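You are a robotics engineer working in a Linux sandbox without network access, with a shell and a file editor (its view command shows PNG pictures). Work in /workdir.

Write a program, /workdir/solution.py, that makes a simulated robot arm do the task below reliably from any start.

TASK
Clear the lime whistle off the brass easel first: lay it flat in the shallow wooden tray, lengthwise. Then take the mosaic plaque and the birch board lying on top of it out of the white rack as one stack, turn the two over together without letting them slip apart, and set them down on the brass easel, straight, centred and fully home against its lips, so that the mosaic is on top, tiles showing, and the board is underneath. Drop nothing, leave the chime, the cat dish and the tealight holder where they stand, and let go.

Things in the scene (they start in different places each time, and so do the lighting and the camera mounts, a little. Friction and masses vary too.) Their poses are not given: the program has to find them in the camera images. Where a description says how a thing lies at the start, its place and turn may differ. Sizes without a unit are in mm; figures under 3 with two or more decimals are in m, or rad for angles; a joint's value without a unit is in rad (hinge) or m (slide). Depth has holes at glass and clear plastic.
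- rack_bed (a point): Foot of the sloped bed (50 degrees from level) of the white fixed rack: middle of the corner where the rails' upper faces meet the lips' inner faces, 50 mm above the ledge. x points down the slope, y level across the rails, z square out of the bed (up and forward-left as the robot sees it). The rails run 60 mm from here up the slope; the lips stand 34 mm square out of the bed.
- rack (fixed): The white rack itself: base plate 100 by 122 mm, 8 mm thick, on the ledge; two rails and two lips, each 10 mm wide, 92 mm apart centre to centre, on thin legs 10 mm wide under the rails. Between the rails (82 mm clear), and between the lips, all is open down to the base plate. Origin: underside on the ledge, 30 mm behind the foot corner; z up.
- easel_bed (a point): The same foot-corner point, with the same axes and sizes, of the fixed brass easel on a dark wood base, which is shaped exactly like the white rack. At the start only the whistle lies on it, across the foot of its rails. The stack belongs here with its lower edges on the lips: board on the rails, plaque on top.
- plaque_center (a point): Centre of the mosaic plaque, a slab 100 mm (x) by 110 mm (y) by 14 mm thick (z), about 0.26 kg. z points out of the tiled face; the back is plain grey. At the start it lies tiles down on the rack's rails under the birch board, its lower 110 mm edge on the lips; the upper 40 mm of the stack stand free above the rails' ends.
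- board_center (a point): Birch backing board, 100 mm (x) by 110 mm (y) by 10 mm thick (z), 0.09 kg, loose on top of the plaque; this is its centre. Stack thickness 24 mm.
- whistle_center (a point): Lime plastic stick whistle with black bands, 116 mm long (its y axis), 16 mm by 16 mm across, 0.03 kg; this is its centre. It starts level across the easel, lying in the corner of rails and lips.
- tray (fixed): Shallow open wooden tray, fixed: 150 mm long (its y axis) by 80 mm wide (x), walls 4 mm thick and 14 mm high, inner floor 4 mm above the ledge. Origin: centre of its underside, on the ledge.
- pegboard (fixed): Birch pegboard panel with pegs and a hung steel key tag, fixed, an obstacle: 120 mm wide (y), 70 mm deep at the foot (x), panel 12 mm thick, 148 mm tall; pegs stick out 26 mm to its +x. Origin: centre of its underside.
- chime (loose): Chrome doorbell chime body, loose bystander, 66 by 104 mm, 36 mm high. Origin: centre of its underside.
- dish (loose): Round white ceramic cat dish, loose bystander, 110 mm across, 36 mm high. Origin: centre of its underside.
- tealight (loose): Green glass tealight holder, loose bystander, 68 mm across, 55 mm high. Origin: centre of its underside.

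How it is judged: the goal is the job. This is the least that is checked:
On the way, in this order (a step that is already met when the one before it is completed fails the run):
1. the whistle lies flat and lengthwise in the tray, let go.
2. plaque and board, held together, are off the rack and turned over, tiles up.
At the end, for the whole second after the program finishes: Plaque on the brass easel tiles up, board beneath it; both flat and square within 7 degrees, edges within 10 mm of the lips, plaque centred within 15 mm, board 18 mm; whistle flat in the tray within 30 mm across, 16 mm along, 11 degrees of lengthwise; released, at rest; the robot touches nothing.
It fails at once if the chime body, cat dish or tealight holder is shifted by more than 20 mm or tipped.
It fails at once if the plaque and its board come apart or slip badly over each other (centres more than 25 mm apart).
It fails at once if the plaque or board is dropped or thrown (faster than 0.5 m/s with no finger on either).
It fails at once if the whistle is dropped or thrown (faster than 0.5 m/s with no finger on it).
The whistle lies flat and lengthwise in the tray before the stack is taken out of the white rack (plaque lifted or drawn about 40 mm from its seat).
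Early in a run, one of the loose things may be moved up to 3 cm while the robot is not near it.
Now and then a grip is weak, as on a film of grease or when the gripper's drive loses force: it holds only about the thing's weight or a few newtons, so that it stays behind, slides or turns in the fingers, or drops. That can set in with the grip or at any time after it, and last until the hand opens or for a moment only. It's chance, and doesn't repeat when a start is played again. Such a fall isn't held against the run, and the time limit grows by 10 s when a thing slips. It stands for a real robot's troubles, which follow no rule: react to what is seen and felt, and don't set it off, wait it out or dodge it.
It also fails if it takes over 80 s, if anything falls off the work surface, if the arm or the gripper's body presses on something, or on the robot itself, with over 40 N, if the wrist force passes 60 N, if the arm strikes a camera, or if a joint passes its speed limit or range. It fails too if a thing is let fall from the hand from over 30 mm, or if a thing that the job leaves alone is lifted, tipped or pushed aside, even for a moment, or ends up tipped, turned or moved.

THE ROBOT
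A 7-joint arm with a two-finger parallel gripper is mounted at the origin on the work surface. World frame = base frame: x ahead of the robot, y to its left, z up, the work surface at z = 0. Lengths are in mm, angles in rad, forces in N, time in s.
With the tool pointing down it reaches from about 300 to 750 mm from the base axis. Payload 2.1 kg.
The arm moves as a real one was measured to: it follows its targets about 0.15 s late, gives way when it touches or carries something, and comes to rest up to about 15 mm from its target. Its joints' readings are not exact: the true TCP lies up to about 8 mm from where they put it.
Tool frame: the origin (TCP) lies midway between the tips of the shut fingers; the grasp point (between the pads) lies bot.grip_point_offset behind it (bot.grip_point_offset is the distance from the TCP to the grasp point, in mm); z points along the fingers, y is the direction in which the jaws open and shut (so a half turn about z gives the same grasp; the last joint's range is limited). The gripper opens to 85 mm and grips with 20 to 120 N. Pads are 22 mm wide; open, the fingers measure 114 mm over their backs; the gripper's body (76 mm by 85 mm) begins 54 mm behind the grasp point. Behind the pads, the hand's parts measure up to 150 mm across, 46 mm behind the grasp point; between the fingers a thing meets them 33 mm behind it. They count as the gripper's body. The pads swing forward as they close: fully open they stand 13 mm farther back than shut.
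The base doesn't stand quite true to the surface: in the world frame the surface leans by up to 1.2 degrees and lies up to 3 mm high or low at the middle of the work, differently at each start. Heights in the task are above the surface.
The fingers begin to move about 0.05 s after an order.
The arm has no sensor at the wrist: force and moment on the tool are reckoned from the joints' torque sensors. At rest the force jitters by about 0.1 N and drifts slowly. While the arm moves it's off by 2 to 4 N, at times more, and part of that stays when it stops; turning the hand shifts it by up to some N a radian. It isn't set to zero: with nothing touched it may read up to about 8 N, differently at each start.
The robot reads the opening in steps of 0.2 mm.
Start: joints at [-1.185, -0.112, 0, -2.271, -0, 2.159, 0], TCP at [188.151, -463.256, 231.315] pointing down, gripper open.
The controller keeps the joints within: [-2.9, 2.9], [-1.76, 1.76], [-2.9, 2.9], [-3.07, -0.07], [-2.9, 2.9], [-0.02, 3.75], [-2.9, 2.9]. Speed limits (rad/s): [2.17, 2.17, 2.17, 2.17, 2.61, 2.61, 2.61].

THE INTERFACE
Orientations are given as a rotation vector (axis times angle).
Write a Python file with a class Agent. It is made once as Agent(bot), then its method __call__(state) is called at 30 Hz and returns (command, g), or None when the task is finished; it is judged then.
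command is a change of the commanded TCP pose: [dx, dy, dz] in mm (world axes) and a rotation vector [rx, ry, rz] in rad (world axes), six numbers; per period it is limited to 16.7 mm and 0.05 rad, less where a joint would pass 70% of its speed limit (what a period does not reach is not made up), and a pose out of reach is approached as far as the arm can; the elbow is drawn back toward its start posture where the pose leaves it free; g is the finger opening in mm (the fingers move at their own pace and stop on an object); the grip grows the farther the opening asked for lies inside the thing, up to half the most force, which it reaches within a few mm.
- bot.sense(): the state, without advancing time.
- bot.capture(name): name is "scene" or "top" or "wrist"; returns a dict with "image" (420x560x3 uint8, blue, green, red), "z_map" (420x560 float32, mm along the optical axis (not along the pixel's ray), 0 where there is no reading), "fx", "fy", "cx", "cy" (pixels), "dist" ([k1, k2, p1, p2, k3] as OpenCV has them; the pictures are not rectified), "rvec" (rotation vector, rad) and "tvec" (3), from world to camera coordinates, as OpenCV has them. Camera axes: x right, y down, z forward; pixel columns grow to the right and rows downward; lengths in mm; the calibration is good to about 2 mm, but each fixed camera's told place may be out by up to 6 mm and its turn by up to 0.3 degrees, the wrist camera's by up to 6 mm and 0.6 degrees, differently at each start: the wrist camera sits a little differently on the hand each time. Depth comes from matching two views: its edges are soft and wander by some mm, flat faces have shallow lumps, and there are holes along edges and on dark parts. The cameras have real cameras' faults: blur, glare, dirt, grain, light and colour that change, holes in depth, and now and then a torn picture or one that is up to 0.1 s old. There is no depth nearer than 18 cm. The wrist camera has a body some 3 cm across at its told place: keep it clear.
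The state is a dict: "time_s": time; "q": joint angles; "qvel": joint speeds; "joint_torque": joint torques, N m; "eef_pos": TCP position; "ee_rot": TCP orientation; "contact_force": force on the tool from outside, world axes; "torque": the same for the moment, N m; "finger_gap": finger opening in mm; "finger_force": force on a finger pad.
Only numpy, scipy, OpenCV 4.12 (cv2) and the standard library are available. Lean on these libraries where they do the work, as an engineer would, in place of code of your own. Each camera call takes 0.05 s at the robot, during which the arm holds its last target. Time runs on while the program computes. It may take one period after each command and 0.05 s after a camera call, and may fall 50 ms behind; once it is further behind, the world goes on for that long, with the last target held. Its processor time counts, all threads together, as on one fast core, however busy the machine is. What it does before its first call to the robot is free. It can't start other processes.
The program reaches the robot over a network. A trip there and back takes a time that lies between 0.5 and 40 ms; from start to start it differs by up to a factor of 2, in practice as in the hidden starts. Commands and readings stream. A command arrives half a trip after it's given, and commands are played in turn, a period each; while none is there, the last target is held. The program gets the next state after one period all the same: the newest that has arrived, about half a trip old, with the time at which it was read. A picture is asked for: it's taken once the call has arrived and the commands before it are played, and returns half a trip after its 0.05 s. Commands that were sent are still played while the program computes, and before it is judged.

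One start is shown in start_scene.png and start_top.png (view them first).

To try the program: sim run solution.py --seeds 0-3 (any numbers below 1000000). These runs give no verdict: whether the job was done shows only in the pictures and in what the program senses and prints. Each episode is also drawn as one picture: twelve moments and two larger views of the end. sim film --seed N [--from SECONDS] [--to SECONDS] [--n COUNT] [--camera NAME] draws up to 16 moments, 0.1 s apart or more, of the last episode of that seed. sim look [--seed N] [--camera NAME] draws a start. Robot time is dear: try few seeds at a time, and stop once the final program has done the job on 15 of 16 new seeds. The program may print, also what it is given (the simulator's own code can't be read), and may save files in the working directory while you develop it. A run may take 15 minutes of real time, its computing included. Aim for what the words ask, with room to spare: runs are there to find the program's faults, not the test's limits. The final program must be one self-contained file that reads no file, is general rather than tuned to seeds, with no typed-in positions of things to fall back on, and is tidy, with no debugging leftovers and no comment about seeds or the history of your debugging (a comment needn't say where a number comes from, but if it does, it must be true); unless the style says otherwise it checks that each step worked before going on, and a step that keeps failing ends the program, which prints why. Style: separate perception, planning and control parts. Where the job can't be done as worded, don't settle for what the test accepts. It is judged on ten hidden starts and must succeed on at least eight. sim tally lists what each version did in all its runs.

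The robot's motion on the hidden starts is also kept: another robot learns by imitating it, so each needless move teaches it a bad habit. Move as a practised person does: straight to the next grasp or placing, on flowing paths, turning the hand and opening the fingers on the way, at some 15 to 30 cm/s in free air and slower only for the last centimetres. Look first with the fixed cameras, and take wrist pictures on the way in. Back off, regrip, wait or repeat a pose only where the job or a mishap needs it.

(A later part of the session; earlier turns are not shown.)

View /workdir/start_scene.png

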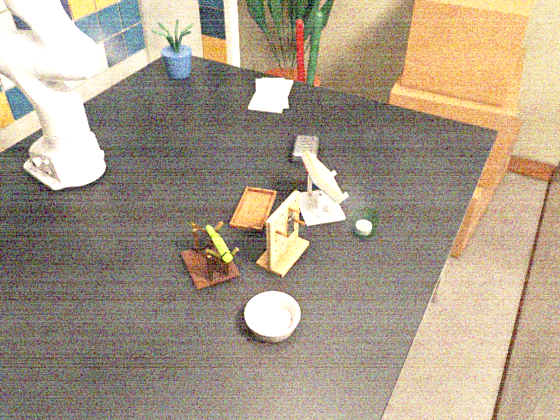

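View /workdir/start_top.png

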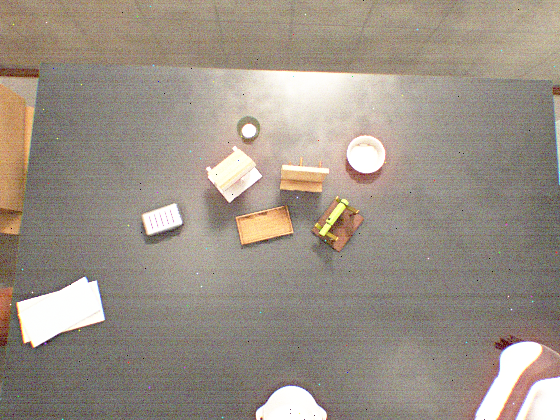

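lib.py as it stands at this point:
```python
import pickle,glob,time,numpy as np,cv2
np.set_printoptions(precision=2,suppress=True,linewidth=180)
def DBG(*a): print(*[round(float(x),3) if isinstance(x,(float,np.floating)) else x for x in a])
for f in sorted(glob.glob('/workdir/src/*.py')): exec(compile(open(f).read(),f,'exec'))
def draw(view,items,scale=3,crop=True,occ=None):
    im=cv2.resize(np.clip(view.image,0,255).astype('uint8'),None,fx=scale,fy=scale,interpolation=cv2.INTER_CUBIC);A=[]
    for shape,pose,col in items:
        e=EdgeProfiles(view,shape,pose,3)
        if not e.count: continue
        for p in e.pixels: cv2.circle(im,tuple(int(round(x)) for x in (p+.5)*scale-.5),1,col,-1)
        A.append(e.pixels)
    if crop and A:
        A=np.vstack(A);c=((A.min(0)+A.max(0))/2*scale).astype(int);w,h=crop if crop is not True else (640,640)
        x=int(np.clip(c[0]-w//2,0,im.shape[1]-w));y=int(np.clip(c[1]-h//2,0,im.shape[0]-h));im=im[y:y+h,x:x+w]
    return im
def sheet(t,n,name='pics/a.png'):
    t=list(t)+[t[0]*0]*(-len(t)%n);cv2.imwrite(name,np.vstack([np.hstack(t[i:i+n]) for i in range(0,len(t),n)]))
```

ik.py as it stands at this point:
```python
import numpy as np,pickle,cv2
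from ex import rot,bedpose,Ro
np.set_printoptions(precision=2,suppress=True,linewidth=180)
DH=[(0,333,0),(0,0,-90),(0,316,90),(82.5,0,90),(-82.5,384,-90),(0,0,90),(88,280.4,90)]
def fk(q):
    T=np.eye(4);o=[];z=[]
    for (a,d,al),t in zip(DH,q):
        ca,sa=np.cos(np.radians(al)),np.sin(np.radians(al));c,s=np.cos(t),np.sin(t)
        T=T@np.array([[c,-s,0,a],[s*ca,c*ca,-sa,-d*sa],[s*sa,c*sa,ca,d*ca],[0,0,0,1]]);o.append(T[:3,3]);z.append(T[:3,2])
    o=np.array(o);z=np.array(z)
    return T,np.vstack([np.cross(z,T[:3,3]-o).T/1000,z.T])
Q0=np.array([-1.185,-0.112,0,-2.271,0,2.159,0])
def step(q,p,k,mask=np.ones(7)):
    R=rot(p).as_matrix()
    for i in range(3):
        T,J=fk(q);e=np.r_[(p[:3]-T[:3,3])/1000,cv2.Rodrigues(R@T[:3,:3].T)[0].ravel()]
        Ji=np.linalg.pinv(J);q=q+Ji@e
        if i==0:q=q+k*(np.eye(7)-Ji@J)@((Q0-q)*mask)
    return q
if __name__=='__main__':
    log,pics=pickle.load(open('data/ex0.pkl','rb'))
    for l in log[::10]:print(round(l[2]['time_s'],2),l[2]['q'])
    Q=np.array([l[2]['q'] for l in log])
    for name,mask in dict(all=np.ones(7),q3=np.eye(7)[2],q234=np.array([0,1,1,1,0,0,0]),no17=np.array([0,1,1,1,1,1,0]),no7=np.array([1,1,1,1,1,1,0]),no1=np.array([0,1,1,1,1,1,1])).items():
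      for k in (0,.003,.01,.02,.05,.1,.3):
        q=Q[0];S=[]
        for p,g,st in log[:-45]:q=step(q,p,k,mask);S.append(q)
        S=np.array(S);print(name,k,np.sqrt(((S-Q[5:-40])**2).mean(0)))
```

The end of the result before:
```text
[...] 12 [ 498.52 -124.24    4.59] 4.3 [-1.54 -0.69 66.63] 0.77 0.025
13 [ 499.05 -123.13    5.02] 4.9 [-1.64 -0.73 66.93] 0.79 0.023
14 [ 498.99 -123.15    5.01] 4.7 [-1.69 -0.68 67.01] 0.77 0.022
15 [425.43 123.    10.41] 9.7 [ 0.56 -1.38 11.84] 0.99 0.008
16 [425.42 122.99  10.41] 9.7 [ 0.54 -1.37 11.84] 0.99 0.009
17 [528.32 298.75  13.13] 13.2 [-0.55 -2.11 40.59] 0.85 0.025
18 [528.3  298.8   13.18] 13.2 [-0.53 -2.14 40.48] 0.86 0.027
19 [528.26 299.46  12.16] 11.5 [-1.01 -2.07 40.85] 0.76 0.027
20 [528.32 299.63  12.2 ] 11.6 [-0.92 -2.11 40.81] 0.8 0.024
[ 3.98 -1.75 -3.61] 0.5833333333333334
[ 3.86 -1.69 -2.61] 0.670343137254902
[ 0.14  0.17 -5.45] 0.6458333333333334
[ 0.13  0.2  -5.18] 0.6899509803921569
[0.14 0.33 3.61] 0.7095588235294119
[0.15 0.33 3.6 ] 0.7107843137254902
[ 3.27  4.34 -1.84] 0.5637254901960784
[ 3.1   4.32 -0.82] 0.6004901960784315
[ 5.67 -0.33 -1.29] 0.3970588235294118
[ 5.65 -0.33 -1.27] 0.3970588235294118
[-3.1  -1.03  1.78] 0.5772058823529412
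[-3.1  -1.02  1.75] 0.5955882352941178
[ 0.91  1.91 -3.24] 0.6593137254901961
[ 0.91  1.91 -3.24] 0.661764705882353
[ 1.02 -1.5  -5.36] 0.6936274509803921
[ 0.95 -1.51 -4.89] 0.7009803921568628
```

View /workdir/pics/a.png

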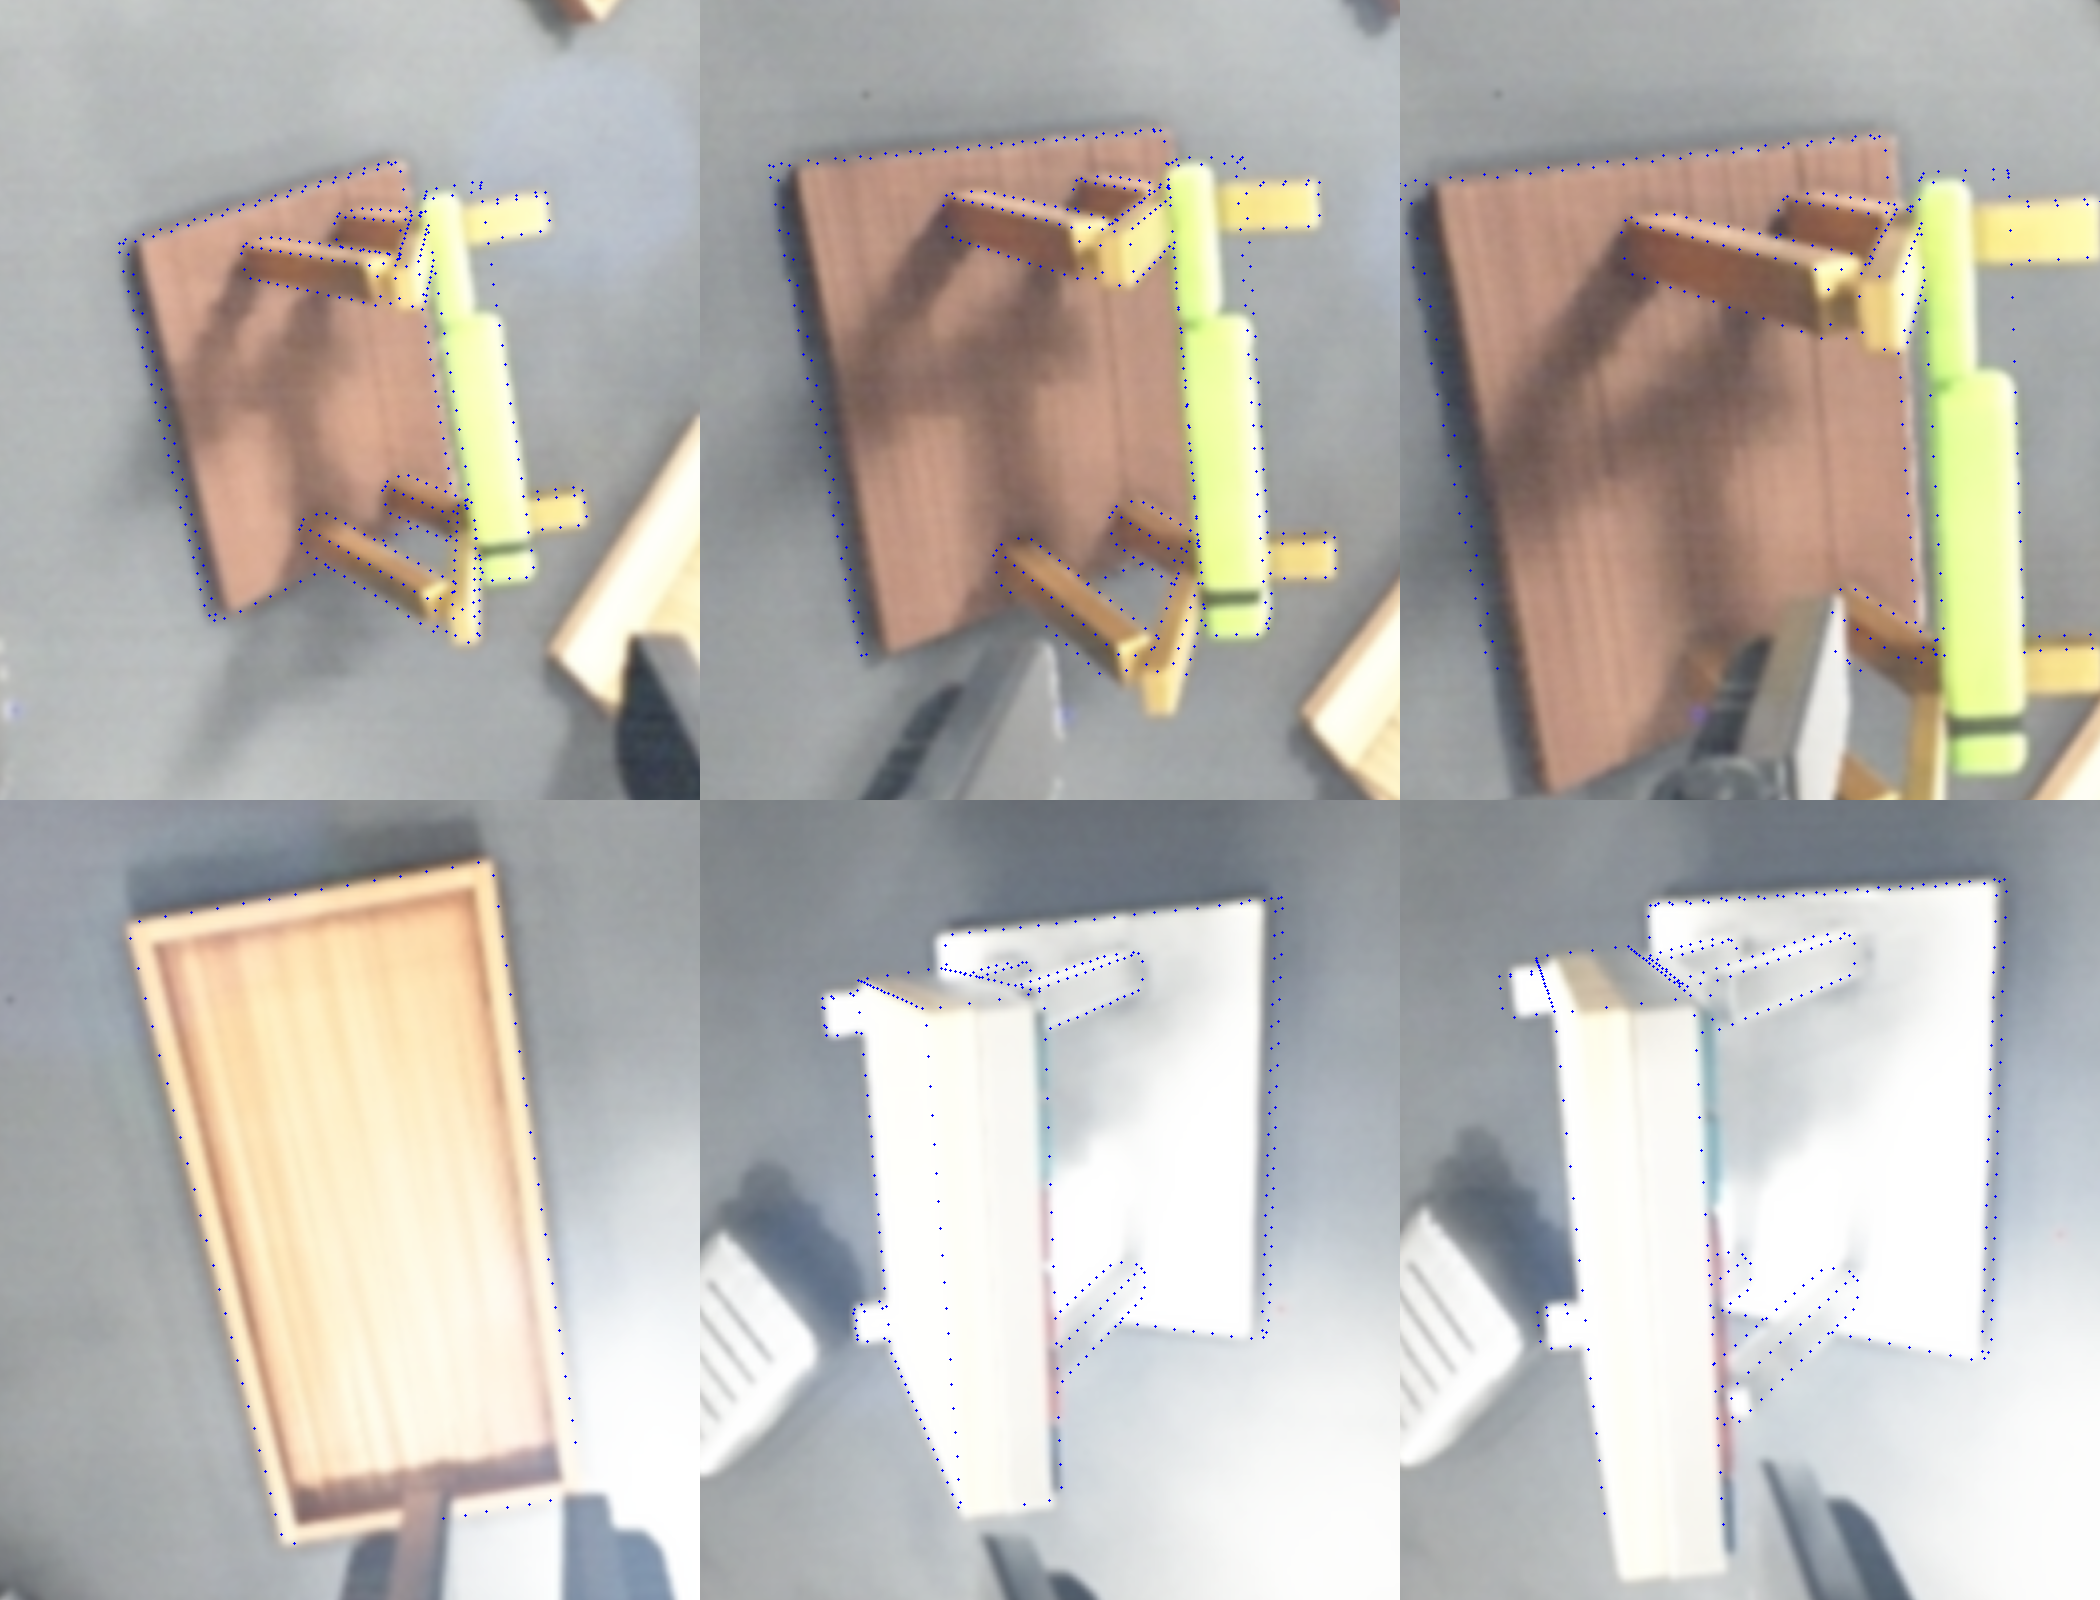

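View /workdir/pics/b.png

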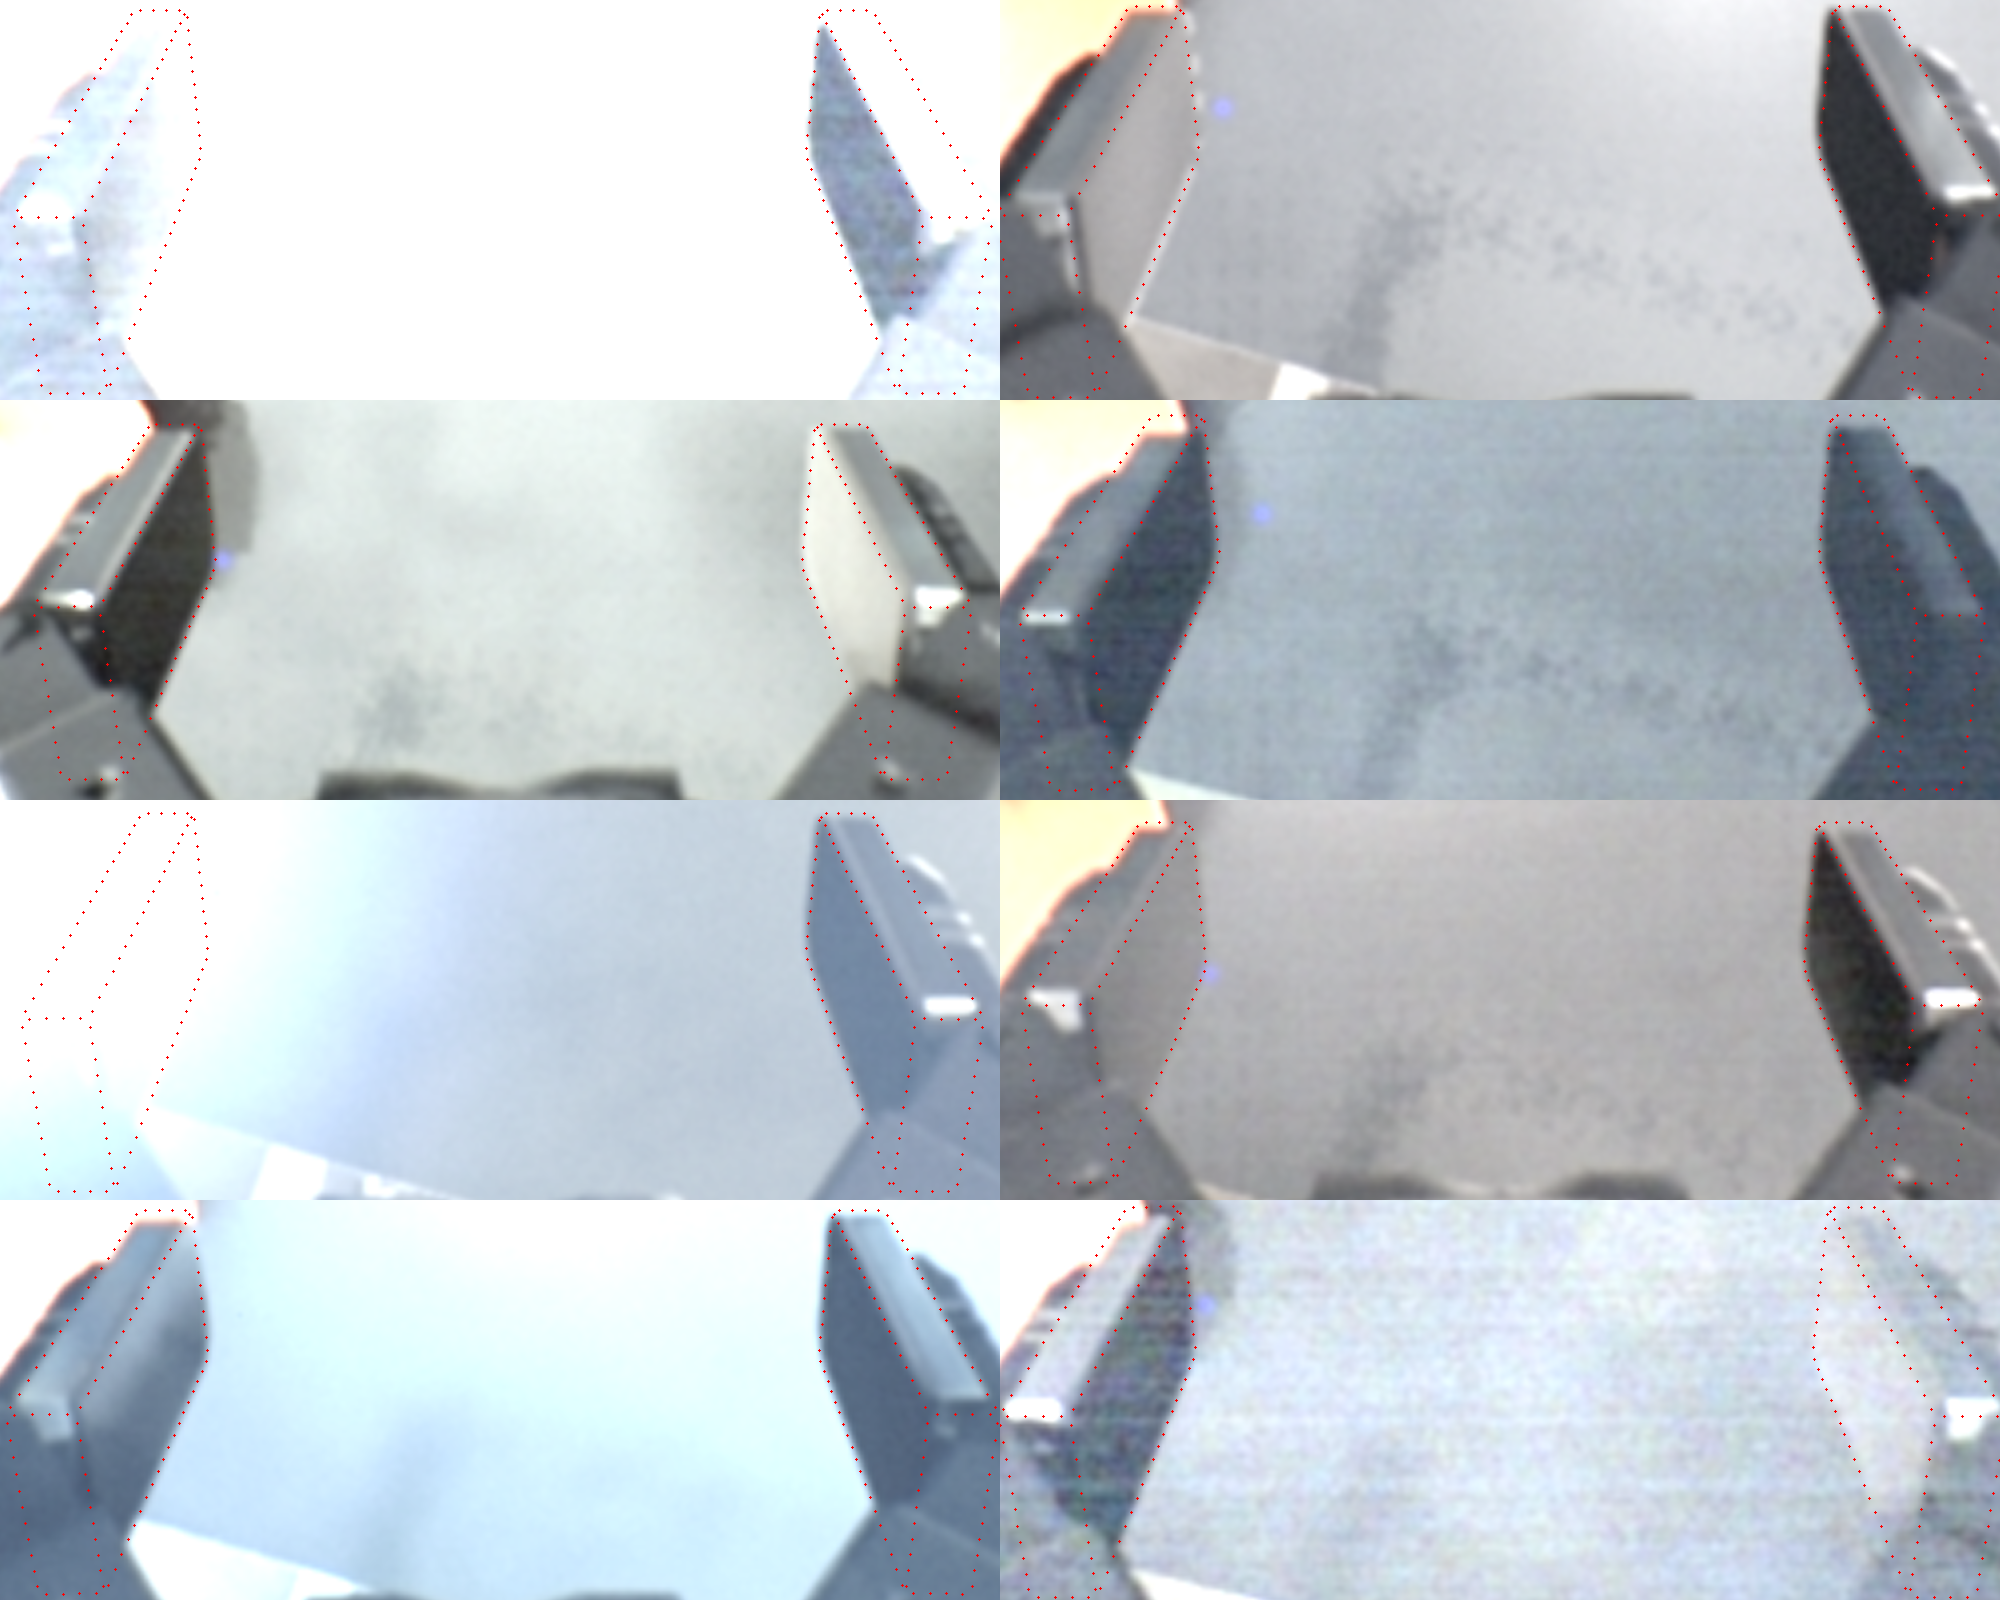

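```bash
cd /workdir; cat > t3.py <<'E'
from lib import *
log,pics=pickle.load(open('data/ex0.pkl','rb'))
L=Layout([p[1] for p in pics if p[0]=='top'],[p[1] for p in pics if p[0]=='scene'])
W=[p for p in pics if p[0]=='wrist'];t=[]
B=stand_boxes()
parts=dict(plate=Shape(B[:1]),rails=Shape([B[1],B[5]],3),lips=Shape([B[2],B[6]],3),legA=Shape([B[3],B[7]],3),legB=Shape([B[4],B[8]],3))
for i in (1,6,12,14,17,20):
    n,c,a,b=W[i]
    shape,pose=(LOADED_EASEL,L.easel) if i<15 else (LOADED_RACK,L.rack)
    v=View(c,hand=(frame(a['eef_pos'],a['ee_rot']),Shape(hand_boxes(a['finger_gap']),100)))
    v.surface=fit_surface(v.cloud(8),pose)
    p,s=fit_shape(v,shape,v.surface,(14,14,1.5,0.005,0.005,0.07))
    out=[]
    for k,sh in parts.items():
        q,s=fit_shape(v,sh,p,(3.5,3.5,0,0,0,0),occluder=shape,use_depth=False);out+=[k,(inverse(p)@q)[:2,3],round(s,2)]
    print(i,*out)
    if i in(1,6,17):
        C=transform(inverse(p),v.cloud(1,transform(p,shape.edges[:,0]),max_step=8));im=np.zeros((800,800,3),'uint8')
        C=C[abs(C[:,1])<62]
        for x,y,z in C: cv2.circle(im,(int(400+x*5),int(750-z*5)),1,(255,255,255) if abs(y)<38 else (0,255,255),-1)
        for x,y,z in shape.edges[:,0]: cv2.circle(im,(int(400+x*5),int(750-z*5)),2,(0,0,255),-1)
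        t.append(im)
sheet(t,3)
E
OMP_NUM_THREADS=1 python3 t3.py
cat > ik3.py <<'E'
from ik import *
mask=np.array([0,1,1,1,1,1,0])
def go(q,a,b,T):
    n=int(T*30);mx=np.zeros(7);ext=0
    for i in range(1,n+1):
        u=i/n;q2=step(q,a+(b-a)*u**3*(10-15*u+6*u*u),.02,mask);mx=np.maximum(mx,abs(q2-q)*30/np.array([2.17]*4+[2.61]*3));q=q2
    return q,mx.max()
for xy in ((450,300),(480,180),(530,300),(490,340),(640,175),(600,330),(450,380)):
  for psi in (30,40,50,60,70,80):
    o=np.array(xy)+30*np.array([np.cos(np.radians(psi)),np.sin(np.radians(psi))])
    p0=np.r_[188,-463,231,0,0,-1.185];p1=np.r_[450,50,100,0,0,-np.pi/2]
    q,_=go(Q0,p0,p1,3);q,_=go(q,p1,p1,1.5)
    p2=bedpose(o,psi,(-170,20),-1);p3=bedpose(o,psi,(-60,12),-1);p4=bedpose(o,psi,(0,8),-1)
    qa,m1=go(q,p1,p2,2);qb,m2=go(qa,p2,p3,1.3);qc,m3=go(qb,p3,p4,1);qd,m4=go(qc,p4,p4,1.5);qe,m5=go(qd,p4,p2,1.3)
    print(xy,psi,qb,qd,np.round([m1,m2,m3,m5],2),np.linalg.svd(fk(qb)[1])[1][-1].round(3))
E
OMP_NUM_THREADS=1 python3 ik3.py
```

View /workdir/pics/a.png

```text
easel 0.612 0.865 [ 496.6  -112.96   -1.15] 64.862
rack 0.638 0.896 [527.9  301.72   3.46] 38.874
tray 0.922 1.0 [422.99 121.53   1.92] 9.638
1 plate [ 0.07 -0.23] 0.81 rails [-0.71  0.29] 0.88 lips [-0.16 -0.55] 0.88 legA [-0.06  0.19] 0.82 legB [ 0.5  -0.01] 0.81
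6 plate [ 0.14 -0.16] 0.9 rails [-0.71 -0.05] 0.89 lips [ 0.09 -0.26] 0.79 legA [ 0.23 -0.09] 0.88 legB [0.77 0.21] 0.77
12 plate [ 0.26 -0.09] 0.85 rails [-0.37  0.15] 0.94 lips [-0.48 -0.16] 0.84 legA [-1.67  0.65] 0.92 legB [ 0.2  -1.57] 0.68
14 plate [ 0.02 -0.03] 0.88 rails [-0.31 -0.15] 0.84 lips [-0.09 -0.79] 0.9 legA [ 4.41 -2.42] 0.82 legB [ 0.56 -2.7 ] 0.75
17 plate [ 4.52 -0.3 ] 0.97 rails [ 0. -0.] 0.0 lips [-0.31 -0.32] 1.0 legA [-0.97 -0.38] 0.78 legB [-0.81  0.71] 0.98
20 plate [ 1.97 -0.3 ] 0.89 rails [-0.68  1.6 ] 0.94 lips [-3.32 -1.16] 0.95 legA [-0.68  0.17] 0.75 legB [0.97 1.05] 0.65
(450, 300) 30 [ 0.64  0.21  0.02 -2.75  0.18  3.66  1.52] [ 0.67  0.43 -0.04 -2.6   0.11  3.73  1.58] [0.44 0.33 0.19 0.48] 0.121
(450, 300) 40 [ 2.66 -0.43 -2.   -2.72  0.5   3.69  0.82] [ 2.81 -0.73 -2.12 -2.54  0.61  3.82  0.57] [2.57 1.23 0.2  1.38] 0.096
(450, 300) 50 [ 0.66  0.12 -0.02 -2.44  2.2   2.96 -0.81] [ 0.94  0.33 -0.3  -2.32  2.3   2.86 -0.85] [0.58 0.39 0.17 0.54] 0.089
(450, 300) 60 [ 0.57  0.11  0.02 -2.48  1.88  2.84 -0.68] [ 0.72  0.31 -0.11 -2.34  2.05  2.81 -0.82] [0.64 0.3  0.17 0.44] 0.107
(450, 300) 70 [ 0.46  0.11  0.07 -2.48  1.62  2.72 -0.64] [ 0.54  0.3   0.03 -2.35  1.8   2.74 -0.78] [0.69 0.24 0.16 0.37] 0.13
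(450, 300) 80 [ 0.34  0.14  0.12 -2.45  1.41  2.6  -0.63] [ 0.4   0.31  0.13 -2.34  1.56  2.66 -0.75] [0.73 0.21 0.15 0.33] 0.159
(480, 180) 30 [ 2.27 -0.41 -1.91 -2.82  0.34  3.69  0.89] [ 2.49 -0.72 -2.08 -2.65  0.52  3.83  0.58] [0.67 1.18 0.24 1.39] 0.076
(480, 180) 40 [ 0.6   0.05 -0.2  -2.54  2.14  2.9  -0.81] [ 0.69  0.27 -0.29 -2.41  2.28  2.82 -0.91] [0.58 0.5  0.18 0.62] 0.098
(480, 180) 50 [ 0.45  0.04 -0.11 -2.57  1.84  2.79 -0.71] [ 0.49  0.25 -0.12 -2.43  2.03  2.76 -0.87] [0.67 0.35 0.18 0.48] 0.113
(480, 180) 60 [ 0.31  0.05 -0.05 -2.56  1.59  2.67 -0.67] [ 0.33  0.25 -0.01 -2.43  1.78  2.69 -0.83] [0.72 0.26 0.17 0.38] 0.133
(480, 180) 70 [ 0.18  0.08  0.02 -2.52  1.38  2.55 -0.67] [ 0.2   0.26  0.08 -2.42  1.55  2.61 -0.8 ] [0.76 0.2  0.15 0.33] 0.161
(480, 180) 80 [ 0.07  0.12  0.08 -2.46  1.2   2.44 -0.69] [ 0.09  0.28  0.15 -2.39  1.34  2.53 -0.79] [0.79 0.16 0.13 0.27] 0.195
(530, 300) 30 [ 1.14  0.35 -0.5  -2.18  2.39  3.08 -0.61] [ 1.35  0.63 -0.73 -2.11  2.27  2.9  -0.3 ] [2.22 0.51 0.19 0.48] 0.083
(530, 300) 40 [ 0.71  0.29 -0.1  -2.22  2.19  3.04 -0.68] [ 1.02  0.5  -0.43 -2.11  2.2   2.9  -0.56] [0.69 0.4  0.17 0.41] 0.078
(530, 300) 50 [ 0.49  0.26  0.08 -2.27  1.88  2.95 -0.58] [ 0.71  0.45 -0.15 -2.12  2.01  2.88 -0.64] [0.65 0.26 0.16 0.37] 0.092
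(530, 300) 60 [ 0.35  0.26  0.16 -2.29  1.62  2.83 -0.52] [ 0.47  0.44  0.06 -2.14  1.77  2.83 -0.63] [0.67 0.23 0.16 0.35] 0.117
(530, 300) 70 [ 0.23  0.27  0.21 -2.27  1.4   2.71 -0.5 ] [ 0.29  0.45  0.21 -2.15  1.51  2.77 -0.6 ] [0.7  0.21 0.15 0.32] 0.147
(530, 300) 80 [ 0.13  0.31  0.26 -2.23  1.2   2.59 -0.5 ] [ 0.17  0.47  0.29 -2.13  1.28  2.68 -0.57] [0.73 0.18 0.14 0.29] 0.175
(490, 340) 30 [ 0.39  0.32  0.36 -2.55  0.51  3.61  1.2 ] [ 0.63  0.5   0.05 -2.42  0.24  3.63  1.46] [0.34 0.33 0.17 0.72] 0.106
(490, 340) 40 [ 0.93  0.28 -0.23 -2.22  2.42  3.08 -0.8 ] [ 1.3   0.53 -0.6  -2.14  2.3   2.9  -0.5 ] [0.86 0.59 0.18 0.44] 0.078
(490, 340) 50 [ 0.67  0.25  0.   -2.28  2.09  3.   -0.67] [ 0.97  0.45 -0.3  -2.15  2.16  2.89 -0.66] [0.63 0.34 0.16 0.42] 0.084
(490, 340) 60 [ 0.51  0.23  0.11 -2.32  1.79  2.89 -0.57] [ 0.7   0.42 -0.06 -2.17  1.94  2.85 -0.68] [0.65 0.25 0.16 0.37] 0.103
(490, 340) 70 [ 0.39  0.24  0.18 -2.32  1.54  2.77 -0.53] [ 0.49  0.41  0.12 -2.18  1.69  2.79 -0.65] [0.68 0.22 0.16 0.34] 0.13
(490, 340) 80 [ 0.27  0.26  0.23 -2.29  1.33  2.65 -0.52] [ 0.34  0.43  0.23 -2.18  1.44  2.72 -0.62] [0.71 0.2  0.15 0.31] 0.161
(640, 175) 30 [ 0.25  0.39  0.1  -2.09  1.84  3.05 -0.43] [ 0.5   0.58 -0.17 -1.94  1.94  2.96 -0.44] [0.69 0.27 0.16 0.36] 0.071
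(640, 175) 40 [ 0.09  0.38  0.21 -2.12  1.58  2.94 -0.38] [ 0.22  0.56  0.11 -1.96  1.7   2.94 -0.47] [0.67 0.23 0.16 0.34] 0.096
(640, 175) 50 [-0.01  0.39  0.25 -2.12  1.36  2.81 -0.36] [ 0.01  0.56  0.28 -1.98  1.42  2.88 -0.43] [0.69 0.21 0.15 0.33] 0.128
(640, 175) 60 [-0.1   0.41  0.28 -2.09  1.17  2.68 -0.36] [-0.1   0.58  0.36 -1.98  1.18  2.78 -0.4 ] [0.71 0.18 0.14 0.3 ] 0.158
(640, 175) 70 [-0.17  0.45  0.32 -2.03  0.99  2.55 -0.38] [-0.16  0.6   0.38 -1.95  0.99  2.66 -0.4 ] [0.73 0.16 0.13 0.26] 0.174
(640, 175) 80 [-0.23  0.51  0.34 -1.94  0.83  2.42 -0.4 ] [-0.19  0.64  0.38 -1.89  0.84  2.52 -0.42] [0.74 0.13 0.11 0.22] 0.176
(600, 330) 30 [ 0.34  0.46  0.22 -2.28  0.3   3.44  1.23] [ 0.43  0.64  0.09 -2.12  0.1   3.46  1.42] [0.29 0.24 0.16 0.36] 0.117
(600, 330) 40 [ 0.45  0.45  0.17 -2.    1.83  3.14 -0.38] [ 0.75  0.63 -0.17 -1.86  1.9   3.01 -0.33] [0.59 0.35 0.15 0.35] 0.053
(600, 330) 50 [ 0.25  0.44  0.32 -2.06  1.53  3.04 -0.3 ] [ 0.42  0.61  0.17 -1.89  1.65  3.02 -0.39] [0.61 0.24 0.16 0.35] 0.075
(600, 330) 60 [ 0.16  0.44  0.35 -2.07  1.31  2.9  -0.27] [ 0.18  0.63  0.39 -1.92  1.33  2.98 -0.33] [0.64 0.22 0.16 0.34] 0.111
(600, 330) 70 [ 0.08  0.46  0.37 -2.04  1.12  2.76 -0.28] [ 0.09  0.64  0.43 -1.93  1.1   2.86 -0.29] [0.66 0.19 0.15 0.32] 0.143
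(600, 330) 80 [ 0.02  0.5   0.39 -1.99  0.95  2.62 -0.29] [ 0.05  0.66  0.43 -1.9   0.93  2.72 -0.3 ] [0.68 0.17 0.13 0.28] 0.163
(450, 380) 30 [-1.53 -0.43  2.21 -2.59 -0.35  3.57  2.26] [-1.61 -0.73  2.2  -2.39 -0.63  3.68  2.65] [0.59 1.46 0.19 1.13] 0.111
(450, 380) 40 [ 1.19  0.33 -0.58 -2.59 -0.41  3.61  2.  ] [ 0.85  0.49 -0.18 -2.45 -0.15  3.64  1.75] [2.42 1.87 0.17 0.44] 0.113
(450, 380) 50 [ 0.87  0.25 -0.08 -2.26  2.31  3.05 -0.79] [ 1.24  0.47 -0.46 -2.17  2.28  2.9  -0.63] [0.66 0.46 0.17 0.42] 0.078
(450, 380) 60 [ 0.67  0.22  0.08 -2.32  1.96  2.95 -0.64] [ 0.94  0.41 -0.19 -2.18  2.09  2.87 -0.7 ] [0.61 0.29 0.16 0.4 ] 0.091
(450, 380) 70 [ 0.54  0.22  0.15 -2.35  1.69  2.83 -0.57] [ 0.7   0.4   0.02 -2.2   1.84  2.82 -0.69] [0.65 0.24 0.16 0.36] 0.114
(450, 380) 80 [ 0.42  0.23  0.21 -2.34  1.45  2.71 -0.54] [ 0.51  0.4   0.17 -2.21  1.59  2.76 -0.66] [0.69 0.21 0.15 0.33] 0.143
```

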